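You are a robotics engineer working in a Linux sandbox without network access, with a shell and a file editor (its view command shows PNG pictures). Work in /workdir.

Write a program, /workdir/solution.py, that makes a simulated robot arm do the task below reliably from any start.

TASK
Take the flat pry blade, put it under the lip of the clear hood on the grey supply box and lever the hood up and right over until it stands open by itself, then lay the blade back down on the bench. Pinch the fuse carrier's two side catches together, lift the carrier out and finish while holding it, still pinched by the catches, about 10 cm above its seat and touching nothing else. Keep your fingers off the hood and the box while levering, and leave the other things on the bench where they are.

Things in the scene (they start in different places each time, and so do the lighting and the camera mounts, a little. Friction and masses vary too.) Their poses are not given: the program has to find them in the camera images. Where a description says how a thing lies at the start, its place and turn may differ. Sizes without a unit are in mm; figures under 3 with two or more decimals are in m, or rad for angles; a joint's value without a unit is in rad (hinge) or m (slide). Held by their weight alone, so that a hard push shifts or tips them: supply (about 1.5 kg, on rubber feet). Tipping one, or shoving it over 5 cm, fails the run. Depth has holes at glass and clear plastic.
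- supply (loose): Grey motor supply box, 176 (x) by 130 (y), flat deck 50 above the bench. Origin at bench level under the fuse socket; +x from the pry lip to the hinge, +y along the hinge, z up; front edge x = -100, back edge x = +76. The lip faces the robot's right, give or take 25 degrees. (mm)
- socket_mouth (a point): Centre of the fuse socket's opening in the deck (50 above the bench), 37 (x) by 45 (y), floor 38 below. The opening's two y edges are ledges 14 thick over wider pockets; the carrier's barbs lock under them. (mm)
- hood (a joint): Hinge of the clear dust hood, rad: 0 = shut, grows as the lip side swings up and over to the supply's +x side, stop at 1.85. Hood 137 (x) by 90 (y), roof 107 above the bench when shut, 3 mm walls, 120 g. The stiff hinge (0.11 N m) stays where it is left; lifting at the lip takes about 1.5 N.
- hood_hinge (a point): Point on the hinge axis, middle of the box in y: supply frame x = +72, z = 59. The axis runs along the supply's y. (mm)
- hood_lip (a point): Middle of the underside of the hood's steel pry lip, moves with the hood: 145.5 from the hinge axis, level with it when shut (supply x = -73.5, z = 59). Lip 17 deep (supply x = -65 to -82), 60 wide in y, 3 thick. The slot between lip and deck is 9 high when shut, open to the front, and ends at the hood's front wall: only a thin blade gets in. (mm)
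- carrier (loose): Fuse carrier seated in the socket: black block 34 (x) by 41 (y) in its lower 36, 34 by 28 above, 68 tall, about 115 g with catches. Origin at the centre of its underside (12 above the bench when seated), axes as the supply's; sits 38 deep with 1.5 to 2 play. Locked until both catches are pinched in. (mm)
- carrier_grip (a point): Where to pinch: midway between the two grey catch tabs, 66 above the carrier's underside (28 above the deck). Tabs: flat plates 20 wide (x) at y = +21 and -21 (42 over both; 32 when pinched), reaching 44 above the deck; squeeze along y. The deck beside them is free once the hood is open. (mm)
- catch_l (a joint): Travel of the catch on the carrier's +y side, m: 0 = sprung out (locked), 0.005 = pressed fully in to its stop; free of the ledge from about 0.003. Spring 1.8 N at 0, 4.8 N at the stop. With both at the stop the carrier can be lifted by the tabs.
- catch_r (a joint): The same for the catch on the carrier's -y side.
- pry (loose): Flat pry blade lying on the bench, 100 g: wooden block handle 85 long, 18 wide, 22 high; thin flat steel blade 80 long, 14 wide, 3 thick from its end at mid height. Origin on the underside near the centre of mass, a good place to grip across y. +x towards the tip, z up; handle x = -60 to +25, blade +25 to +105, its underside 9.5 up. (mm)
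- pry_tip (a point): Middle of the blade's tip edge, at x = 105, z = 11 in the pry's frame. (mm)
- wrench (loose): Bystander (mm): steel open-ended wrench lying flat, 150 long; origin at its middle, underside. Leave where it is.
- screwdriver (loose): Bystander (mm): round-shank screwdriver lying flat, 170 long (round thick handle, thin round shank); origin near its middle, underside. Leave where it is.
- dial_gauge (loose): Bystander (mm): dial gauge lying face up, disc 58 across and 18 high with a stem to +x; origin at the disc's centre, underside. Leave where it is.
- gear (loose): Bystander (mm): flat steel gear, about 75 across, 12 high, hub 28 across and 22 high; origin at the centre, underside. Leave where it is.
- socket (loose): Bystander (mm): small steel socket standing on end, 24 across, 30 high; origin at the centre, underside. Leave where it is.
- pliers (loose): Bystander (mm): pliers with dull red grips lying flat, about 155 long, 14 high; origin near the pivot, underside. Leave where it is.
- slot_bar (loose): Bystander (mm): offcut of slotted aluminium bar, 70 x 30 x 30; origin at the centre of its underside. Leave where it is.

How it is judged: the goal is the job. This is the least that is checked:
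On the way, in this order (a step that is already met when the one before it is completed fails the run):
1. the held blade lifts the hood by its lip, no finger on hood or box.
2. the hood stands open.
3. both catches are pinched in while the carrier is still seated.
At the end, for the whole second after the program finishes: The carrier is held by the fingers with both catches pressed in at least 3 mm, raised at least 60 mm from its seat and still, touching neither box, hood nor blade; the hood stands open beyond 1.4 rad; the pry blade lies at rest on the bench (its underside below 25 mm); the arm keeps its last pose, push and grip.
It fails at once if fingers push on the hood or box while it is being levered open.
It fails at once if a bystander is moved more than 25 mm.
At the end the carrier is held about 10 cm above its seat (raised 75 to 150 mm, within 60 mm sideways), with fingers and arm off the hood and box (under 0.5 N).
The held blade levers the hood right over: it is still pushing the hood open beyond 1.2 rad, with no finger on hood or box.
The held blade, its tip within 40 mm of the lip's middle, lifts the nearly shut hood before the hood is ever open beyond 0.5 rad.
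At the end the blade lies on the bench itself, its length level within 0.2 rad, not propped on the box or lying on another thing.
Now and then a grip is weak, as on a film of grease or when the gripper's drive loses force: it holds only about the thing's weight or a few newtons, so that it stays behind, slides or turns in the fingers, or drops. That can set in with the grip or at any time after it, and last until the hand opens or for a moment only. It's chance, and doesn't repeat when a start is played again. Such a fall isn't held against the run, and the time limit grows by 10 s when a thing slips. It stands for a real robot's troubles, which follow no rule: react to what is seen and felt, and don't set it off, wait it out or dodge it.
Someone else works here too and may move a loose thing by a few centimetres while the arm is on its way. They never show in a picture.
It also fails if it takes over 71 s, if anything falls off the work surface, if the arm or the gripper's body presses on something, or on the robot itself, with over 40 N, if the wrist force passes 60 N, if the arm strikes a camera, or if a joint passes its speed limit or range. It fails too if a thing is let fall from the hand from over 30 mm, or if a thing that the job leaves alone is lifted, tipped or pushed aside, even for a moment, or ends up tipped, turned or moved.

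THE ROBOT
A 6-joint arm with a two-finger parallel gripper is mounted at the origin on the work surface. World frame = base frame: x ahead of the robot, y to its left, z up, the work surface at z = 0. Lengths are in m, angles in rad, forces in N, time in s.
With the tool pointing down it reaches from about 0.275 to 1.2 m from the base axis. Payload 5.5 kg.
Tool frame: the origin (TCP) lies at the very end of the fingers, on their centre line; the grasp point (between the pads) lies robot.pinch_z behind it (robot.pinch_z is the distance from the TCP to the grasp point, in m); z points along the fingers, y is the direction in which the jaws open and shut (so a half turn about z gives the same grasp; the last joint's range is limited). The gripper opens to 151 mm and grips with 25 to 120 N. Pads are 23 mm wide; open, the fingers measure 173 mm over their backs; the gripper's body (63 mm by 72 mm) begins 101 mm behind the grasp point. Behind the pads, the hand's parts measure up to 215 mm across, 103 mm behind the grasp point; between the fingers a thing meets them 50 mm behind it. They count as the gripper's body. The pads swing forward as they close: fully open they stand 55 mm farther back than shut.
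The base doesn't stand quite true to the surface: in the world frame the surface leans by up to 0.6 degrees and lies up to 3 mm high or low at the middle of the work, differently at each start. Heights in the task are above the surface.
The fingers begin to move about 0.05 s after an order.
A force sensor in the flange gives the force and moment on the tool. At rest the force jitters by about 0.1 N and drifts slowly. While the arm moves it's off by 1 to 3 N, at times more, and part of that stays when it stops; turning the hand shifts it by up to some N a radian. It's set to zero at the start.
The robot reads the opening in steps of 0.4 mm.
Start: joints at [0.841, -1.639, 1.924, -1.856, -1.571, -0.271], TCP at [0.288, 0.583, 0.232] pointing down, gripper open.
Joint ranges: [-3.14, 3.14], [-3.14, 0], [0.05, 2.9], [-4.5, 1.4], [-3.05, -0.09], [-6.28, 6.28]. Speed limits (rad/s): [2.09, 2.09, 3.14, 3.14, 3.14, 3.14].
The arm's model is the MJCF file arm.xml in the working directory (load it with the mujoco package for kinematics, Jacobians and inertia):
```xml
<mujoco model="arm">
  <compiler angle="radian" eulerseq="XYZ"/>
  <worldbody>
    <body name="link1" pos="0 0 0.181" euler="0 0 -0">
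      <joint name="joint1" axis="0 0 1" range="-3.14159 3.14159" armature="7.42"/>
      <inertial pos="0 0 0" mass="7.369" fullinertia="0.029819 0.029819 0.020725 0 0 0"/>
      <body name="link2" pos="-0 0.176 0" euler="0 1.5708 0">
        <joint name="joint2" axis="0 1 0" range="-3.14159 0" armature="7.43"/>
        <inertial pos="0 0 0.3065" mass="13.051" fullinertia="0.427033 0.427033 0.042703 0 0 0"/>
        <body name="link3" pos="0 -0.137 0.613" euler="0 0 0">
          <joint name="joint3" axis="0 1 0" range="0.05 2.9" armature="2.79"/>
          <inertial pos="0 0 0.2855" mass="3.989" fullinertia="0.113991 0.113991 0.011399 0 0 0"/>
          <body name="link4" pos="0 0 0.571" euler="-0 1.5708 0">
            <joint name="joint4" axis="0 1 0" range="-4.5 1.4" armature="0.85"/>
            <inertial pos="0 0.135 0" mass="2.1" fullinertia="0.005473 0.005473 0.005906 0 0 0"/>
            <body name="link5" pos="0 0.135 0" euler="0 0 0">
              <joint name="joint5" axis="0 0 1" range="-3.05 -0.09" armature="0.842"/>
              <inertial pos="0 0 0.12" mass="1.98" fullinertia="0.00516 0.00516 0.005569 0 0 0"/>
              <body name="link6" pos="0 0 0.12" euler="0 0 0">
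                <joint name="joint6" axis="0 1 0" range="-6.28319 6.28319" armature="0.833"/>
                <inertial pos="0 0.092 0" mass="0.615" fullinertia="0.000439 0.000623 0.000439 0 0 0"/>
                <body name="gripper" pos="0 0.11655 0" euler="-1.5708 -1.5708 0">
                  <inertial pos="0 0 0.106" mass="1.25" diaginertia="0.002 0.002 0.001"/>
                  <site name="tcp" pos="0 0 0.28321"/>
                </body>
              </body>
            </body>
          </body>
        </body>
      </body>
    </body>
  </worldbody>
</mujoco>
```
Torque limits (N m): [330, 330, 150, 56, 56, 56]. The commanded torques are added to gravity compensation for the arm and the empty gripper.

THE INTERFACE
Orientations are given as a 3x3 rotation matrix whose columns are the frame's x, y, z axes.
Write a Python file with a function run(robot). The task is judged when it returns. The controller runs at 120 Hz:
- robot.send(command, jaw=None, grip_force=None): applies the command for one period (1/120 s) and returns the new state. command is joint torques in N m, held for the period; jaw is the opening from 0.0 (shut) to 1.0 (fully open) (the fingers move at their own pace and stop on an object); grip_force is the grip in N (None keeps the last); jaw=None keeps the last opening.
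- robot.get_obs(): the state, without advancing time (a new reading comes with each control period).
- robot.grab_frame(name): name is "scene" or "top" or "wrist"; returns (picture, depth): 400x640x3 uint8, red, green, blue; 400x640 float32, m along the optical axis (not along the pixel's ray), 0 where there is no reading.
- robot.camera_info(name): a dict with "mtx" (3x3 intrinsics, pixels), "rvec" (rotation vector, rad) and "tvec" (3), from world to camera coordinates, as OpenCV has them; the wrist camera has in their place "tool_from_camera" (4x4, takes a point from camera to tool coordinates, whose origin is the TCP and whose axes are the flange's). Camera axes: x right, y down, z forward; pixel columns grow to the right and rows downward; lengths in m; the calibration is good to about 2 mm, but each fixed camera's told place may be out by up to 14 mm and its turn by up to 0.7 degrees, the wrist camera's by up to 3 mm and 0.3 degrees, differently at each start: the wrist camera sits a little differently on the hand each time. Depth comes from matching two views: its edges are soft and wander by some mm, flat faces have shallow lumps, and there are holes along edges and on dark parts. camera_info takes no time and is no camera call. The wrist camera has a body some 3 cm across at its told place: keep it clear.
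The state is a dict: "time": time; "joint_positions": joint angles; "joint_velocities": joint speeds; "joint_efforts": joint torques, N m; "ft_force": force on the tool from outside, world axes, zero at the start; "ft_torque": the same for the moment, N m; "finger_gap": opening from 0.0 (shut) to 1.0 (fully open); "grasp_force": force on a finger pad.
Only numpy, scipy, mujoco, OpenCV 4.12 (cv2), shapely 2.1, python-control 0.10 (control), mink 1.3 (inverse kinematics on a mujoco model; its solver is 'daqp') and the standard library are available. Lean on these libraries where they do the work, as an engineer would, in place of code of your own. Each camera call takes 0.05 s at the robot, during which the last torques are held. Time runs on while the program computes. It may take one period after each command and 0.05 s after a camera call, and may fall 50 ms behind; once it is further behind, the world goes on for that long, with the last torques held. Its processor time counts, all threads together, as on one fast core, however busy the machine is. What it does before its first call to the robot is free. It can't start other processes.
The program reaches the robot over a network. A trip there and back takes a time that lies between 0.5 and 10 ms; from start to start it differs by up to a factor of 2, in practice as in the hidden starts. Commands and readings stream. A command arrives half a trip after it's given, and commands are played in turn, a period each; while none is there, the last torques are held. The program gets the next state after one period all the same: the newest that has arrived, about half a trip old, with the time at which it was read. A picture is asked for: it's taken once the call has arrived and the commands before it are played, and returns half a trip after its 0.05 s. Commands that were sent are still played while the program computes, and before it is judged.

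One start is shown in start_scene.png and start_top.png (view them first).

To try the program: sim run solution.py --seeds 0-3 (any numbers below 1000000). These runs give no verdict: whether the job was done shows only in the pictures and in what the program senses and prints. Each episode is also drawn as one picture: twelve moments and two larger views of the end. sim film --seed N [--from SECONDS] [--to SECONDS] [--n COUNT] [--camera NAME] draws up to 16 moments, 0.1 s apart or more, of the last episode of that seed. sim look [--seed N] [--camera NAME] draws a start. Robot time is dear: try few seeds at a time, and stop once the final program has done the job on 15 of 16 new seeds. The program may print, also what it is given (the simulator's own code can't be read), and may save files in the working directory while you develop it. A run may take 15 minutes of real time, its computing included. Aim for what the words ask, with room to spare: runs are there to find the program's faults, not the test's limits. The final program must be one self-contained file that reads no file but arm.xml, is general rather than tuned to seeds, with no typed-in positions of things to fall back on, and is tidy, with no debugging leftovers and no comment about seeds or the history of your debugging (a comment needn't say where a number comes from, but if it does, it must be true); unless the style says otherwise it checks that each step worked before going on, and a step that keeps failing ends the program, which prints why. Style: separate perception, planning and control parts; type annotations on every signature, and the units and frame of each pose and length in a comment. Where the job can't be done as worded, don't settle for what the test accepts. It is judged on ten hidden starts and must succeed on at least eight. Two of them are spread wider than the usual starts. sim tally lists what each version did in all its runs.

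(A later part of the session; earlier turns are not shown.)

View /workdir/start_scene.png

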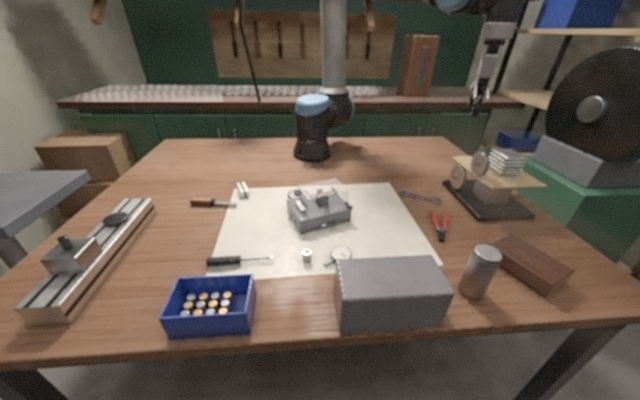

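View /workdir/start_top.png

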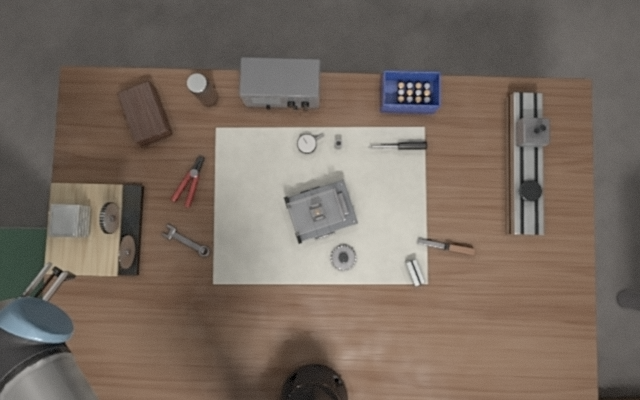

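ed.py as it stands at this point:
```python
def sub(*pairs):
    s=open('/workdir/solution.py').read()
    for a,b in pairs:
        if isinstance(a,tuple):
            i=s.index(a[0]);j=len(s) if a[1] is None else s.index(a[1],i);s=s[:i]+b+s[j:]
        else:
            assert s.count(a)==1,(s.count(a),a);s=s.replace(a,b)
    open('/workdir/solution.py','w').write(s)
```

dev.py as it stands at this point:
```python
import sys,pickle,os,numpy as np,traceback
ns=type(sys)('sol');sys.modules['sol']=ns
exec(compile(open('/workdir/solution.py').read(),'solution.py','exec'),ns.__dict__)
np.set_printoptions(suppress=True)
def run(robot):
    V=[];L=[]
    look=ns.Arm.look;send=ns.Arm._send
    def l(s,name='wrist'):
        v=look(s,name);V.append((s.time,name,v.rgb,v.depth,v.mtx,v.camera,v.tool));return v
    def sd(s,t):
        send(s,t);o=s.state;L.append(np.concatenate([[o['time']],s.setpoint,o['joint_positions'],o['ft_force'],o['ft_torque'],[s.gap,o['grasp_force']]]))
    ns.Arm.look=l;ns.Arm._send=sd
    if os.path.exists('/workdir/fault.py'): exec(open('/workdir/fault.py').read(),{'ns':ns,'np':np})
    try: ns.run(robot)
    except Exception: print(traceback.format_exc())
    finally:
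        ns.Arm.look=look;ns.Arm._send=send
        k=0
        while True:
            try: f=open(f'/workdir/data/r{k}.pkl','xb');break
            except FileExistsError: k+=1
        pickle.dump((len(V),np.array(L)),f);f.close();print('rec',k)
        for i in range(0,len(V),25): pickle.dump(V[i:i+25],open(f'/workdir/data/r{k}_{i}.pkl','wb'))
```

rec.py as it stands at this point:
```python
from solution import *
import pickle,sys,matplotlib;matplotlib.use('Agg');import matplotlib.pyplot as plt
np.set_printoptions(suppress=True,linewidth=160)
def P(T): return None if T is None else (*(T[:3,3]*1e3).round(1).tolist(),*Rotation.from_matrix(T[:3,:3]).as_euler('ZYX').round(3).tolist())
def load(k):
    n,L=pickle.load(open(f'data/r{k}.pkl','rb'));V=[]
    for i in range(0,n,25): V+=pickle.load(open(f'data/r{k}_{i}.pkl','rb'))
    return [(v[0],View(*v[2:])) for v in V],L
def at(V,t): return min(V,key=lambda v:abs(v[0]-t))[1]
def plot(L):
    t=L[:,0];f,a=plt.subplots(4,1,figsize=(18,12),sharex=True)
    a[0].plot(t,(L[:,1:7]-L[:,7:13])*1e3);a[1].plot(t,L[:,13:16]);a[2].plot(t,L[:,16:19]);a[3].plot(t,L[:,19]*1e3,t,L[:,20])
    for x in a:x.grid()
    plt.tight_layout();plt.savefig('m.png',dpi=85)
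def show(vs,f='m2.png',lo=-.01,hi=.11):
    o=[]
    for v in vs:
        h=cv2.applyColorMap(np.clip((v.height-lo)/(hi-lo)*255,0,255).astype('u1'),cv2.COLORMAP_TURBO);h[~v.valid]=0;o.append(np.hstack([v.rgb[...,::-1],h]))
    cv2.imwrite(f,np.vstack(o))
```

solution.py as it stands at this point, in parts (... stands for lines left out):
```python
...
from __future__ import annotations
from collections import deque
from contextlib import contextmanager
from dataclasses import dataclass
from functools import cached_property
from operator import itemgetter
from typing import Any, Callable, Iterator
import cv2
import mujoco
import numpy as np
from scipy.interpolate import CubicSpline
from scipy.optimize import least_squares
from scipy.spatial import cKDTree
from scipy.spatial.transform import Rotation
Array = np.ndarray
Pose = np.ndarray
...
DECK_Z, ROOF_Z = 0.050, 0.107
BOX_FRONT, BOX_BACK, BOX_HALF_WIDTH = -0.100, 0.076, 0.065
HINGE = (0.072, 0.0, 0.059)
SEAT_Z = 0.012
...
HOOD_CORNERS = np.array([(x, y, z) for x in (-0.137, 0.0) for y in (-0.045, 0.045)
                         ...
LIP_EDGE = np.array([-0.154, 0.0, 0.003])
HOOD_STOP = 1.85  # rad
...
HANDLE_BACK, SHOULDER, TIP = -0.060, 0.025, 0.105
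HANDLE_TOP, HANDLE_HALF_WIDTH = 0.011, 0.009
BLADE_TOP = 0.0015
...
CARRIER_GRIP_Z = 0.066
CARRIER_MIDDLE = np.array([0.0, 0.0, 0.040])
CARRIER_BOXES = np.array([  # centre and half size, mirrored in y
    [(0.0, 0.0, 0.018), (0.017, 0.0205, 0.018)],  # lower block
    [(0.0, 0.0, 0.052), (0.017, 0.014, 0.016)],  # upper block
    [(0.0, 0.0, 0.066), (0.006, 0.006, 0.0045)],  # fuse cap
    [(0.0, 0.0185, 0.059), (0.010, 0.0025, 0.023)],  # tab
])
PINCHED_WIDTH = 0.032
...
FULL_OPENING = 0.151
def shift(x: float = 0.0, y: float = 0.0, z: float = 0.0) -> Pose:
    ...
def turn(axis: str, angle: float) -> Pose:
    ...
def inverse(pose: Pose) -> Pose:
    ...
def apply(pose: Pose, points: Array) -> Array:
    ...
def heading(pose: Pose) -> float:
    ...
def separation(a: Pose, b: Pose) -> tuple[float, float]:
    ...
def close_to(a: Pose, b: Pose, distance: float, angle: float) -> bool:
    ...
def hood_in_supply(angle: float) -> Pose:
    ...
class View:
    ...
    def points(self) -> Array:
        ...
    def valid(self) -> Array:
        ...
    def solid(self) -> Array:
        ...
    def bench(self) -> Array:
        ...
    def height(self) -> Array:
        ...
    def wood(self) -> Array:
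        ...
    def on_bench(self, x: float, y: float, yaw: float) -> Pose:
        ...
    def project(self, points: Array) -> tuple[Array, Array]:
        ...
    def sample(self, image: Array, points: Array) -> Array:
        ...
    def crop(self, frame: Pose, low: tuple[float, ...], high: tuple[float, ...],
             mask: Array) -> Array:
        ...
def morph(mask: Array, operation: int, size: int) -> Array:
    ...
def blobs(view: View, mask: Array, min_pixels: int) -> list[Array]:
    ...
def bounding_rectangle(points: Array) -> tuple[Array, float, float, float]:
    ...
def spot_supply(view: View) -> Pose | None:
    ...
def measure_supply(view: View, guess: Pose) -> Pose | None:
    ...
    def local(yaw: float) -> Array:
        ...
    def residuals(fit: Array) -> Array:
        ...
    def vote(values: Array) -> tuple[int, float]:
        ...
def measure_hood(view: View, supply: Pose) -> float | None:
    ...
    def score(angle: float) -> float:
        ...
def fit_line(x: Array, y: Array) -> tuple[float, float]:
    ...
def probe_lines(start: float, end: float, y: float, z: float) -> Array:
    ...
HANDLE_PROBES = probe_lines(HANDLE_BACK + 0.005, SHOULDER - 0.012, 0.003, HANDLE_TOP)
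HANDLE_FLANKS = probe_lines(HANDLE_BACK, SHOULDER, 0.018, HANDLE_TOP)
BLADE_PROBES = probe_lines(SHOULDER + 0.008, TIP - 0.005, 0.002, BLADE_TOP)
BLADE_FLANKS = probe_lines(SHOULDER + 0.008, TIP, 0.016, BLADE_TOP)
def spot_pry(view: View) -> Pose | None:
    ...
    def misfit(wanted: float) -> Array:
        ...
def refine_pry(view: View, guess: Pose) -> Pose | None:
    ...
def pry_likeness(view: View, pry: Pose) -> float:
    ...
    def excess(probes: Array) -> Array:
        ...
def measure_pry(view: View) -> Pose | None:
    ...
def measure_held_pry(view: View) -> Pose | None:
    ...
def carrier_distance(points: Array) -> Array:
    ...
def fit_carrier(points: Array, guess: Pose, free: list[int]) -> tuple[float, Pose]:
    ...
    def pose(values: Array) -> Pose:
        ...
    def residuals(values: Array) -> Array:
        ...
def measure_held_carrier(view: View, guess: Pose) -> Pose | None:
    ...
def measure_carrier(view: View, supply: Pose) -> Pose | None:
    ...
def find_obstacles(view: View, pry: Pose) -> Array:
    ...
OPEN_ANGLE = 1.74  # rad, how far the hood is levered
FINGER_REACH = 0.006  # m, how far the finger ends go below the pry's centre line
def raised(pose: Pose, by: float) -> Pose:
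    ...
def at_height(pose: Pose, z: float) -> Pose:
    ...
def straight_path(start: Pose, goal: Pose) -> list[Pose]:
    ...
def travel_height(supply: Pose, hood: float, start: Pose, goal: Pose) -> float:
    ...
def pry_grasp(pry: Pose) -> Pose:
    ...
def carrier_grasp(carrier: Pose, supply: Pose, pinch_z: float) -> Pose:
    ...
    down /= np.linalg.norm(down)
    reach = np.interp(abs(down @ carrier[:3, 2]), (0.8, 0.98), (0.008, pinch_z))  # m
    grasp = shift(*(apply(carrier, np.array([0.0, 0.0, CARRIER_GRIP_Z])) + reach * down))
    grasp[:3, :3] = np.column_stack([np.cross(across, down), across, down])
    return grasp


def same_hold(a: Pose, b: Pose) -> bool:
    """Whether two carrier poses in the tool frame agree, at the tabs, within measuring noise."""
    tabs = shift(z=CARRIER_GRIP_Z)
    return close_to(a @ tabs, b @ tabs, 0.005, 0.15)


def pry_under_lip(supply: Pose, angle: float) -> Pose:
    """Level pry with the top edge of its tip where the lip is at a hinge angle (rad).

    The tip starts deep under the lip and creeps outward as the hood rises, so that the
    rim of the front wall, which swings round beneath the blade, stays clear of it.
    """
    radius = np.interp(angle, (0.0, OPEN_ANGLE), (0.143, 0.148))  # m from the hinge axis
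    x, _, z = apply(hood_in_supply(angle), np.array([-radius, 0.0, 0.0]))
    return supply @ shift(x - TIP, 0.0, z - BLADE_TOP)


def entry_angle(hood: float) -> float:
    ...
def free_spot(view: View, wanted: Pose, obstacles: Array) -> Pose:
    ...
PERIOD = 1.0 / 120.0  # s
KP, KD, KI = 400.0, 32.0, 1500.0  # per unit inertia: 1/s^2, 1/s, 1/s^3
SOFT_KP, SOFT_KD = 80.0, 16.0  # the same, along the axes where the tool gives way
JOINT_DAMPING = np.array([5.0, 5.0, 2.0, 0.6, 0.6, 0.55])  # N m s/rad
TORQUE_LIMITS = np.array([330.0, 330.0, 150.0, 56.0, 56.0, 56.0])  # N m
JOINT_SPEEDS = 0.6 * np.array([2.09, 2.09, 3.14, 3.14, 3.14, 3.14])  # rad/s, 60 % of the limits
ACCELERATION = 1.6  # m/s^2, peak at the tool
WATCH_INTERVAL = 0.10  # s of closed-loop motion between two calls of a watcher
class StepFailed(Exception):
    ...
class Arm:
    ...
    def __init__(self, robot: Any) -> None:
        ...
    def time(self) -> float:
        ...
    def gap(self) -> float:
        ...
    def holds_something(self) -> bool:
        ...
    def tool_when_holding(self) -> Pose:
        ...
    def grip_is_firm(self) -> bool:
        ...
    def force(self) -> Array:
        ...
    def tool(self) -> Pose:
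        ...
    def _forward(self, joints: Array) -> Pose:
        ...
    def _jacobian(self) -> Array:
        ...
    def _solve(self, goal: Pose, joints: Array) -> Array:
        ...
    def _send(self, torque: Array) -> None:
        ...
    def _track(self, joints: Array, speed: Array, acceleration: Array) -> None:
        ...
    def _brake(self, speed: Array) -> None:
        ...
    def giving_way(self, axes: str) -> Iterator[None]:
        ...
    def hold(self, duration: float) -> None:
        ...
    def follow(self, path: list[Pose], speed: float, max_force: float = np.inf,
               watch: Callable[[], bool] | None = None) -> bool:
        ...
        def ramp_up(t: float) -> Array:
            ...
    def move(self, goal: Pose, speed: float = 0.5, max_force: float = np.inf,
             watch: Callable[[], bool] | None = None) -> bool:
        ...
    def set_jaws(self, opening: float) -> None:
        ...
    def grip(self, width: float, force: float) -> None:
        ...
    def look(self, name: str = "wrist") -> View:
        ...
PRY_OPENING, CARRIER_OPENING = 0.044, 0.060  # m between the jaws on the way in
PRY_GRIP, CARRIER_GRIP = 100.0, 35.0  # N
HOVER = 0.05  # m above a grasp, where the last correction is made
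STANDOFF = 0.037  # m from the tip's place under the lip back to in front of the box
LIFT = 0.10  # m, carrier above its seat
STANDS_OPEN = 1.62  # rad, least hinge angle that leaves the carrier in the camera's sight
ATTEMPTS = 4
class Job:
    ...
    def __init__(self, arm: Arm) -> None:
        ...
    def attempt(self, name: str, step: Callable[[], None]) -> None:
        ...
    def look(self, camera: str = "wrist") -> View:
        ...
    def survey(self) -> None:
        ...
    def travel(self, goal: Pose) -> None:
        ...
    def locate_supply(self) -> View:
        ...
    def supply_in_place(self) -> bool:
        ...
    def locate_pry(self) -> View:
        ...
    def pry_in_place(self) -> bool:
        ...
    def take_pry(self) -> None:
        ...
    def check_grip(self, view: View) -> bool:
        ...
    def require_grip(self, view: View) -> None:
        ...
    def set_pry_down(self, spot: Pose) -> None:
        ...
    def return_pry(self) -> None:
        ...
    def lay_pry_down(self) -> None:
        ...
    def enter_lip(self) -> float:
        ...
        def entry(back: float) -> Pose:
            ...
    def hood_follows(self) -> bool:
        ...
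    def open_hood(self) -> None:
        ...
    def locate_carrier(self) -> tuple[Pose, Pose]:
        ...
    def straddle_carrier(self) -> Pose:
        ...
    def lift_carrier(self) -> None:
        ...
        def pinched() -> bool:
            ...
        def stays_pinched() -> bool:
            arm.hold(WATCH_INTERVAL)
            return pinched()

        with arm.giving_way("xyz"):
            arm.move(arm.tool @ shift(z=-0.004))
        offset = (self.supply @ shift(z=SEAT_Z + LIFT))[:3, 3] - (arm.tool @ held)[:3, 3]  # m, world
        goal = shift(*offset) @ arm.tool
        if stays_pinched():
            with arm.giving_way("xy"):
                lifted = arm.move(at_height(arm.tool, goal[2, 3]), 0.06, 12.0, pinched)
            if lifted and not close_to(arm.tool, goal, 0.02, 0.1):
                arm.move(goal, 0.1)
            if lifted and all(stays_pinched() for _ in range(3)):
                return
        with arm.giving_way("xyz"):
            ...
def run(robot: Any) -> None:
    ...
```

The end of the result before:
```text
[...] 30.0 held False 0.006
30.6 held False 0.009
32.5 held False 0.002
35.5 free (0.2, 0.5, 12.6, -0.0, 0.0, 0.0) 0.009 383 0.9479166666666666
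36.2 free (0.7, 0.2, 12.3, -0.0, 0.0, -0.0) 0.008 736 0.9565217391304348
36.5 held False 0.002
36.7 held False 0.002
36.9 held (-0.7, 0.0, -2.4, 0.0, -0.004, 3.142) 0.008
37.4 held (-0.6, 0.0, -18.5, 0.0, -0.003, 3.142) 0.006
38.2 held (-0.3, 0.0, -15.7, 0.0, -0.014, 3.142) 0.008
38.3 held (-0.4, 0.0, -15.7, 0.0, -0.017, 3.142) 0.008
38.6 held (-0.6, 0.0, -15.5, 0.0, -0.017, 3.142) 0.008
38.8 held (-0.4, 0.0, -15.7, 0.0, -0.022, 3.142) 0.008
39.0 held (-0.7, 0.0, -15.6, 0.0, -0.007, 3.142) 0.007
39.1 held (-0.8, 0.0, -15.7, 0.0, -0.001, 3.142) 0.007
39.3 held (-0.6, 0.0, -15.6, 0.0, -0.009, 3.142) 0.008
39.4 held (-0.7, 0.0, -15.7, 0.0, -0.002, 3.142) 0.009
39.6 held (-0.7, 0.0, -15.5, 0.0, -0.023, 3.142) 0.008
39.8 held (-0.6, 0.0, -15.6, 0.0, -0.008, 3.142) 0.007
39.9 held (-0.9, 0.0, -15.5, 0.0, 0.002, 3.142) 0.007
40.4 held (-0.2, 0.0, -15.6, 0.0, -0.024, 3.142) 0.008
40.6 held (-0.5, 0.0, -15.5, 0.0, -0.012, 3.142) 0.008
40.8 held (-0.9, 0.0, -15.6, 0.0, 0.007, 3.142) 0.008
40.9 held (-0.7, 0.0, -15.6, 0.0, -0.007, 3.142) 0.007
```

```bash
cd /workdir; python - <<'E'
from ed import sub
sub(('''            if lifted and all(stays_pinched() for _ in range(3)):
                return
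''','''            arrived = held
            if lifted and all(stays_pinched() for _ in range(3)) and same_hold(held, arrived, 0.0015):
                return
'''),
(('def same_hold','def pry_under_lip'),'''def same_hold(a: Pose, b: Pose, distance: float = 0.005) -> bool:
    """Whether two carrier poses in the tool frame agree, at the tabs within a distance (m)."""
    tabs = shift(z=CARRIER_GRIP_Z)
    return close_to(a @ tabs, b @ tabs, distance, 0.15)


'''))
E
rm data/r*; sim run dev.py --seeds 4-11 | grep -v -E "drawn|survey the bench: done"
```

```text
seed 4: ran (30.07 s, 0.25 s of it while the program computed)
  peaks (forces smoothed over 0.04 s; joint_speed as a share of its limit): {'wrist_N': 9.21, 'joint_speed': 0.52}
  printed:
     16.3 s  open the hood: done
     20.6 s  lay the pry down: done
     28.5 s  lift the carrier: done
    rec 1
seed 5: ran (43.48 s, 0.35 s of it while the program computed)
  peaks (forces smoothed over 0.04 s; joint_speed as a share of its limit): {'wrist_N': 7.52, 'joint_speed': 0.54}
  printed:
      9.7 s  open the hood: the pry slipped in the fingers
     28.6 s  open the hood: done
     33.4 s  lay the pry down: done
     41.8 s  lift the carrier: done
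    rec 3
seed 6: ran (31.87 s, 0.14 s of it while the program computed)
  peaks (forces smoothed over 0.04 s; joint_speed as a share of its limit): {'wrist_N': 6.79, 'joint_speed': 0.59}
  printed:
     16.6 s  open the hood: done
     21.7 s  lay the pry down: done
     30.4 s  lift the carrier: done
    rec 2
seed 7: ran (29.45 s, 0.35 s of it while the program computed)
  peaks (forces smoothed over 0.04 s; joint_speed as a share of its limit): {'wrist_N': 8.49, 'joint_speed': 0.52}
  printed:
     15.6 s  open the hood: done
     19.9 s  lay the pry down: done
     27.8 s  lift the carrier: done
    rec 0
seed 8: ran (31.0 s, 0.22 s of it while the program computed)
  peaks (forces smoothed over 0.04 s; joint_speed as a share of its limit): {'wrist_N': 8.35, 'joint_speed': 0.6}; upsets: ['pry was moved 16 mm at 2.4 s']
  printed:
     16.4 s  open the hood: done
     21.2 s  lay the pry down: done
     29.6 s  lift the carrier: done
    rec 5
seed 9: ran (31.48 s, 0.23 s of it while the program computed)
  peaks (forces smoothed over 0.04 s; joint_speed as a share of its limit): {'wrist_N': 8.17, 'joint_speed': 0.6}; upsets: ['pry was moved 22 mm at 2.3 s']
  printed:
     16.8 s  open the hood: done
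     21.6 s  lay the pry down: done
     30.0 s  lift the carrier: done
    rec 6
seed 10: ran (30.6 s, 0.27 s of it while the program computed)
  peaks (forces smoothed over 0.04 s; joint_speed as a share of its limit): {'wrist_N': 9.91, 'joint_speed': 0.57}
  printed:
     16.1 s  open the hood: done
     20.8 s  lay the pry down: done
     29.0 s  lift the carrier: done
    rec 4
seed 11: ran (30.82 s, 0.14 s of it while the program computed)
  peaks (forces smoothed over 0.04 s; joint_speed as a share of its limit): {'wrist_N': 7.71, 'joint_speed': 0.6}
  printed:
     16.3 s  open the hood: done
     21.1 s  lay the pry down: done
     29.4 s  lift the carrier: done
    rec 7
8 run
```

```bash
cd /workdir; cat > ends.py <<'E'
import cv2,glob,sys,os,numpy as np
o=[]
for s in sys.argv[1:]:
    f=max(glob.glob(f'pics/film_*_{s}.png'),key=os.path.getmtime);i=cv2.resize(cv2.imread(f)[675:],None,fx=.7,fy=.7,interpolation=cv2.INTER_AREA);cv2.putText(i,s,(5,40),0,1,(0,0,255),2);o.append(i)
if len(o)%2:o.append(o[0]*0)
cv2.imwrite('e.png',np.vstack([np.hstack(o[i:i+2]) for i in range(0,len(o),2)]))
E
python ends.py 4 5 6 7 8 9 10 11
cat > fault_.py <<'E'
import os
F=open('/workdir/faults.txt').read().split()
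k=0
while True:
    try: open(f'/workdir/data/claim{k}','x');break
    except FileExistsError: k+=1
what,kind,val=F[k].split(':');val=float(val);print('FAULT',F[k])
init=ns.Job.__init__
def I(job,arm):
    init(job,arm);robot=arm.robot;st={'t':None,'over':False}
    class R:
        def __getattr__(s,n): return getattr(robot,n)
        def fake(s,o):
            if kind=='loose' and st['t'] and not st['over'] and o['grasp_force']>.3: o=dict(o,grasp_force=100.)
            return o
        def get_obs(s): return s.fake(robot.get_obs())
        def send(s,t,jaw,f):
            if st['t'] is None and jaw==0:
                T=ns.inverse(job.supply)@arm.tool
                if (what=='travel' and T[2,3]>.1 and T[0,3]>val) or (what=='lever' and job.hood>val) or (what=='carrier' and f<60 and T[2,3]>.064+val): st['t']=arm.time;print('fault at',arm.time)
            if st['t'] and not st['over']:
                if jaw>0 or (kind=='drop' and arm.time>st['t']+.35): st['over']=True
                else: jaw={'drop':.046 if what=='carrier' else .021,'loose':.0176}[kind]/.151
            return s.fake(robot.send(t,jaw,f))
    arm.robot=R()
ns.Job.__init__=I
E
cat > fr.sh <<'E'
s=$1;shift;echo "$@" > faults.txt;rm -f data/r* data/claim*;cp fault_.py fault.py;sim run dev.py --seeds $s | grep -v -E "drawn|survey the bench: done";rm fault.py
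E
bash fr.sh 12-17 travel:drop:-0.25 lever:drop:0.3 lever:drop:1.0 lever:loose:0.2 lever:loose:1.1 carrier:drop:0.09
```

View /workdir/e.png

```text
seed 12: ran (38.38 s, 0.48 s of it while the program computed)
  peaks (forces smoothed over 0.04 s; joint_speed as a share of its limit): {'wrist_N': 7.32, 'joint_speed': 0.59}
  printed:
    FAULT lever:drop:1.0
    fault at 13.1083
     14.7 s  open the hood: the pry slipped with the hood at 1.09 rad
     21.9 s  open the hood: the wrist camera doesn't find the pry
     29.4 s  open the hood: the wrist camera doesn't find the pry
     36.9 s  open the hood: the wrist camera doesn't find the pry
    Giving up: 'open the hood' failed 4 times
    rec 1
seed 13: ran (45.67 s, 0.23 s of it while the program computed)
  peaks (forces smoothed over 0.04 s; joint_speed as a share of its limit): {'wrist_N': 8.88, 'joint_speed': 0.58}; upsets: ['pry was moved 32 mm at 1.7 s']
  printed:
    FAULT lever:loose:0.2
    fault at 11.7167
     14.2 s  open the hood: the pry slipped with the hood at 0.36 rad
     31.6 s  open the hood: done
     36.1 s  lay the pry down: done
     44.1 s  lift the carrier: done
    rec 3
seed 14: ran (17.92 s, 0.23 s of it while the program computed)
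  peaks (forces smoothed over 0.04 s; joint_speed as a share of its limit): {'wrist_N': 5.36, 'joint_speed': 0.52}
  printed:
    FAULT travel:drop:-0.25
    fault at 6.9833
      8.2 s  open the hood: the pry slipped in the fingers
      9.9 s  open the hood: the pry is no longer under the hand
     12.0 s  open the hood: the pry is no longer under the hand
     16.4 s  open the hood: the wrist camera doesn't find the pry
    Giving up: 'open the hood' failed 4 times
    rec 0
seed 15: ran (41.38 s, 0.22 s of it while the program computed)
  peaks (forces smoothed over 0.04 s; joint_speed as a share of its limit): {'wrist_N': 9.15, 'joint_speed': 0.59}
  printed:
    FAULT lever:drop:0.3
    fault at 11.5833
     13.9 s  open the hood: the pry slipped with the hood at 0.43 rad
     26.9 s  open the hood: done
     31.6 s  lay the pry down: done
     39.9 s  lift the carrier: done
    rec 4
seed 16: ran (29.53 s, 0.28 s of it while the program computed)
  peaks (forces smoothed over 0.04 s; joint_speed as a share of its limit): {'wrist_N': 7.62, 'joint_speed': 0.6}; upsets: ['pry was moved 20 mm at 1.7 s']
  printed:
    FAULT lever:loose:1.1
    fault at 13.25
     15.6 s  open the hood: done
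     20.0 s  lay the pry down: done
     27.9 s  lift the carrier: done
    rec 2
seed 17: ran (36.88 s, 0.11 s of it while the program computed)
  peaks (forces smoothed over 0.04 s; joint_speed as a share of its limit): {'wrist_N': 27.67, 'joint_speed': 0.54}
  printed:
    FAULT carrier:drop:0.09
     16.5 s  open the hood: done
     21.3 s  lay the pry down: done
    fault at 28.7583
     30.4 s  lift the carrier: the carrier stuck or slipped in the fingers
     32.2 s  lift the carrier: the wrist camera doesn't find the carrier on the box
     33.8 s  lift the carrier: the wrist camera doesn't find the carrier on the box
     35.4 s  lift the carrier: the wrist camera doesn't find the carrier on the box
    Giving up: 'lift the carrier' failed 4 times
    rec 5
6 run
```

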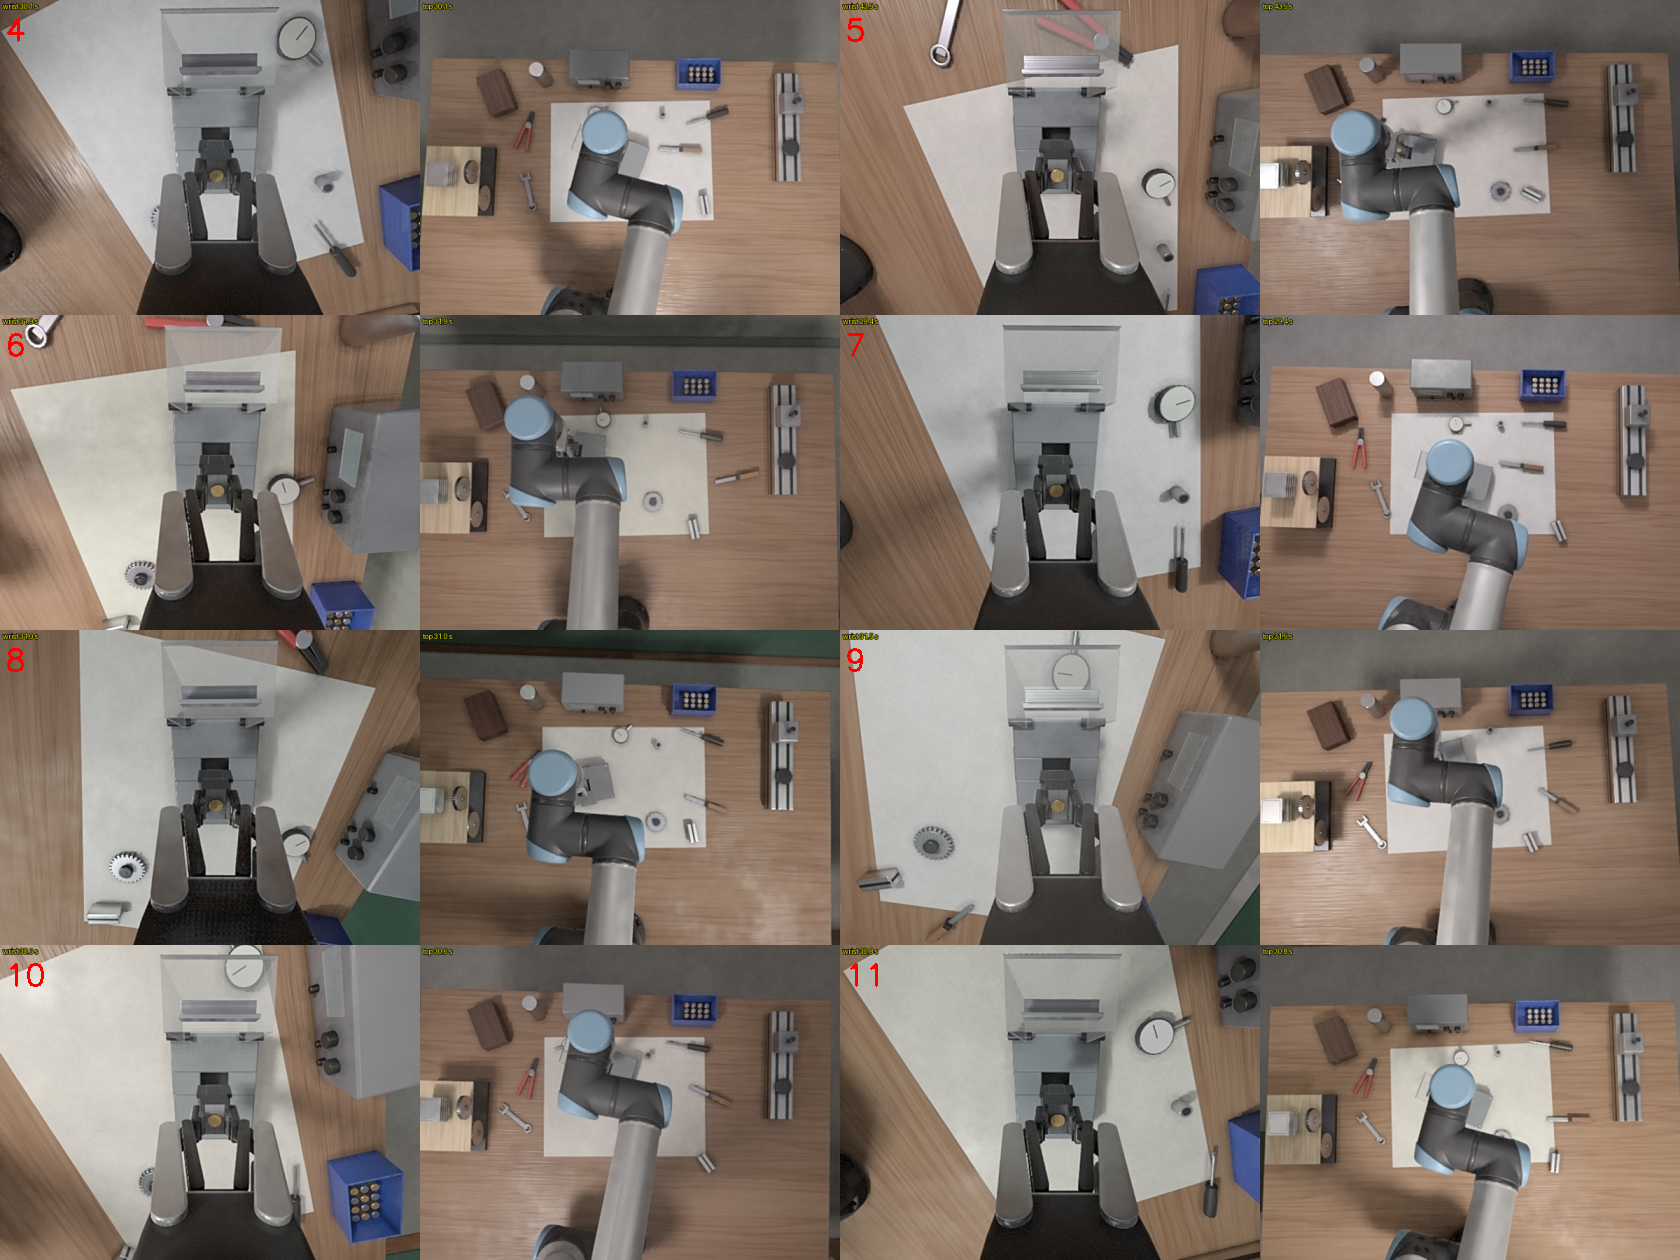

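```bash
cd /workdir; mkdir -p keep; cp data/r[015]* keep/; python -c "
from rec import *
A=load(1)[0];B=load(0)[0];C=load(5)[0]
print([round(t,1) for t,v in A if t>13]);
for t,v in B:
  if t>7:print(round(t,1),P(measure_pry(v)),P(v.tool))
show([at(A,15.5),at(B,8.9),at(B,9.9),at(C,31)],hi=.14)"
```

View /workdir/m2.png

```text
[13.1, 13.3, 14.1, 14.7, 15.5, 16.4, 18.4, 21.9, 22.3, 23.2, 25.9, 29.4, 29.8, 30.7, 33.4, 36.9]
7.6 None (715.9, -127.9, 144.1, 1.823, 0.004, 3.138)
8.9 (733.2, -153.0, 8.7, 2.143, -0.014, -0.0) (715.7, -127.1, 170.0, 1.82, -0.0, -3.142)
9.8 None (733.1, -153.0, 52.7, 2.143, -0.014, 3.142)
9.9 None (733.1, -152.9, 52.7, 2.143, -0.014, -3.142)
11.0 (732.3, -151.7, 8.7, 2.133, -0.006, 0.0) (733.2, -153.0, 170.0, 2.143, -0.0, -3.142)
11.9 None (732.2, -151.6, 52.7, 2.133, -0.006, 3.142)
12.0 None (732.3, -151.6, 52.8, 2.133, -0.006, -3.142)
13.1 None (732.2, -151.7, 170.0, 2.133, -0.0, -3.142)
14.1 None (732.3, -151.6, 300.0, 2.133, 0.0, 3.142)
16.4 None (287.5, 582.3, 231.1, 1.112, 0.002, -3.141)
```

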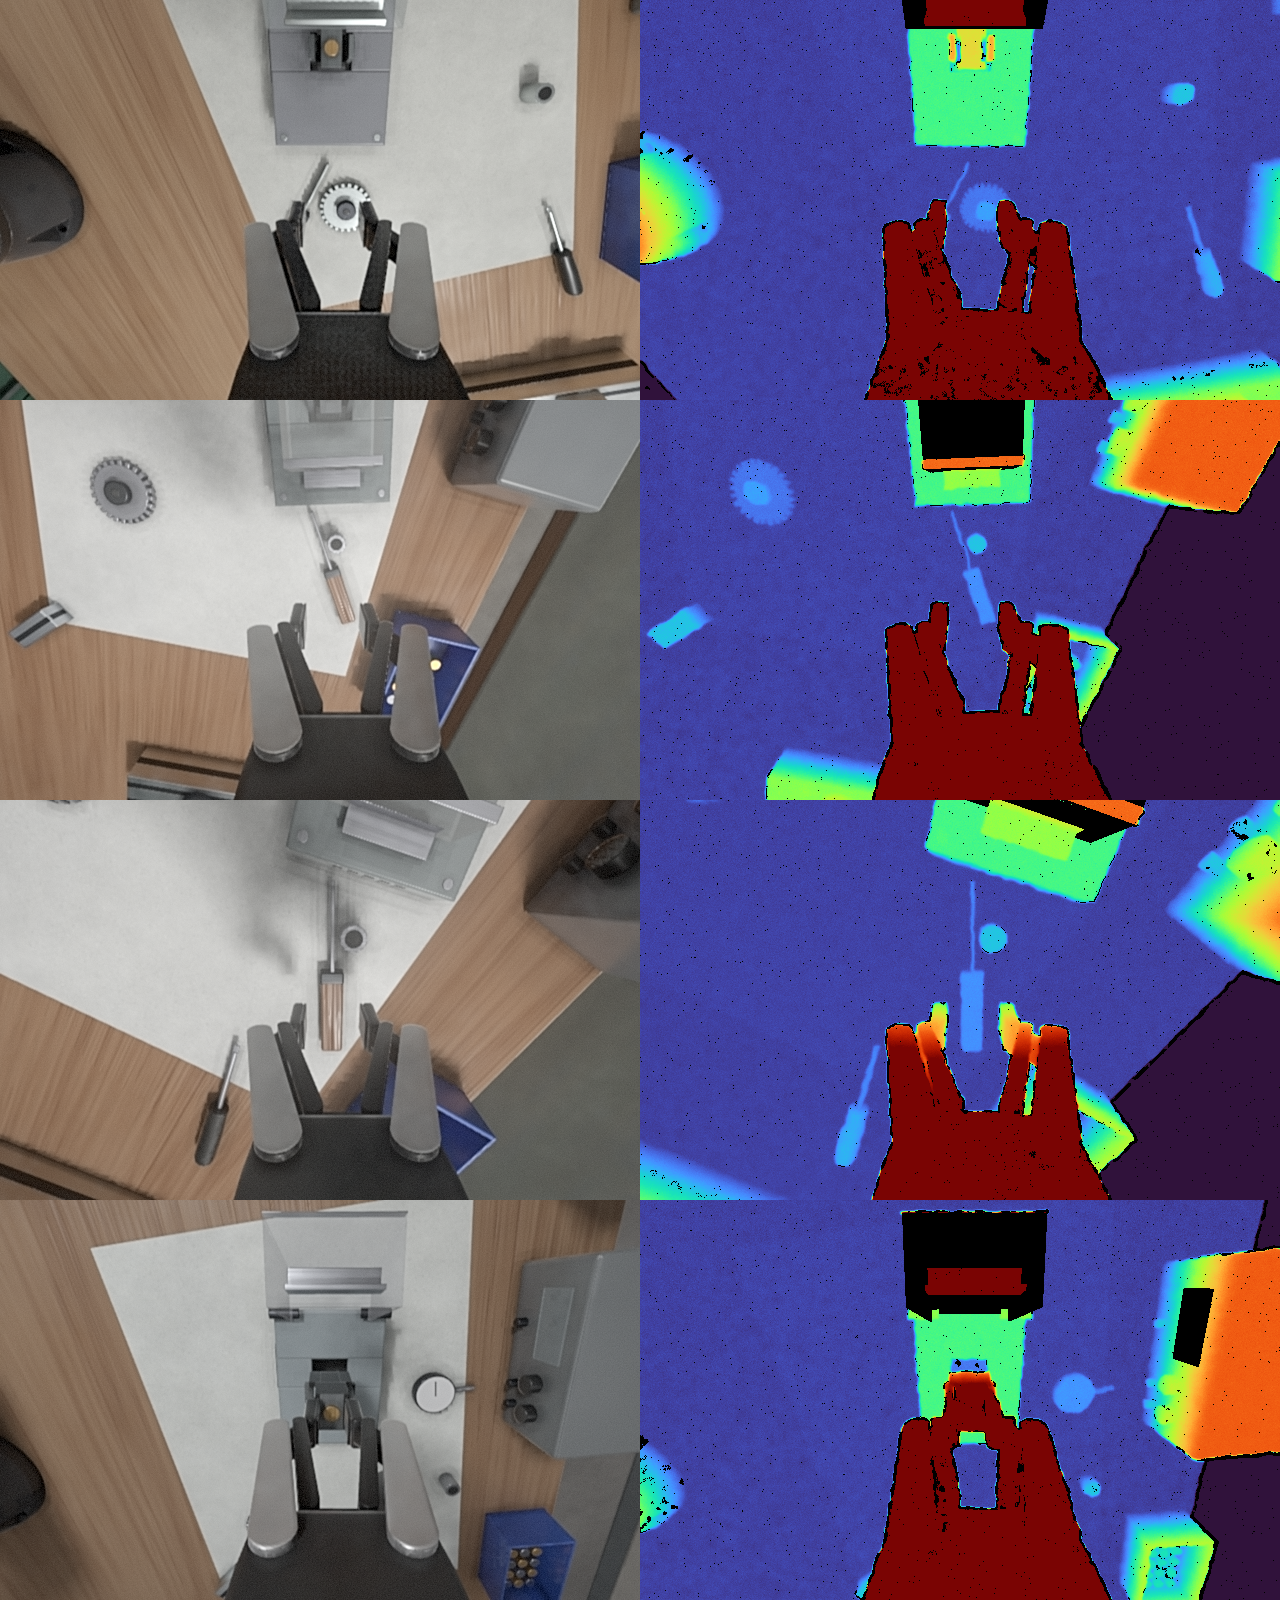

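```bash
cd /workdir; ls data | tr '\n' ' '; python -c "
from rec import *
C,L=load(5);plot(L[L[:,0]>25]);print([round(t,1) for t,v in C if t>27])"; sim film --seed 17 --from 28.5 --to 32 --n 16 --camera wrist
```

View /workdir/m.png

```text
claim0 claim1 claim2 claim3 claim4 claim5 r0.pkl r0_0.pkl r1.pkl r1_0.pkl r1_25.pkl r2.pkl r2_0.pkl r2_25.pkl r2_50.pkl r3.pkl r3_0.pkl r3_25.pkl r3_50.pkl r3_75.pkl r4.pkl r4_0.pkl r4_25.pkl r4_50.pkl r4_75.pkl r5.pkl r5_0.pkl r5_25.pkl r5_50.pkl s0.pkl s1.pkl s2.pkl s3.pkl s4.pkl s5.pkl w0.pkl [27.2, 27.5, 27.7, 27.8, 28.0, 28.1, 28.3, 28.5, 28.6, 29.2, 32.2, 33.8, 35.4]
picture: /workdir/pics/part_1_17.png
```

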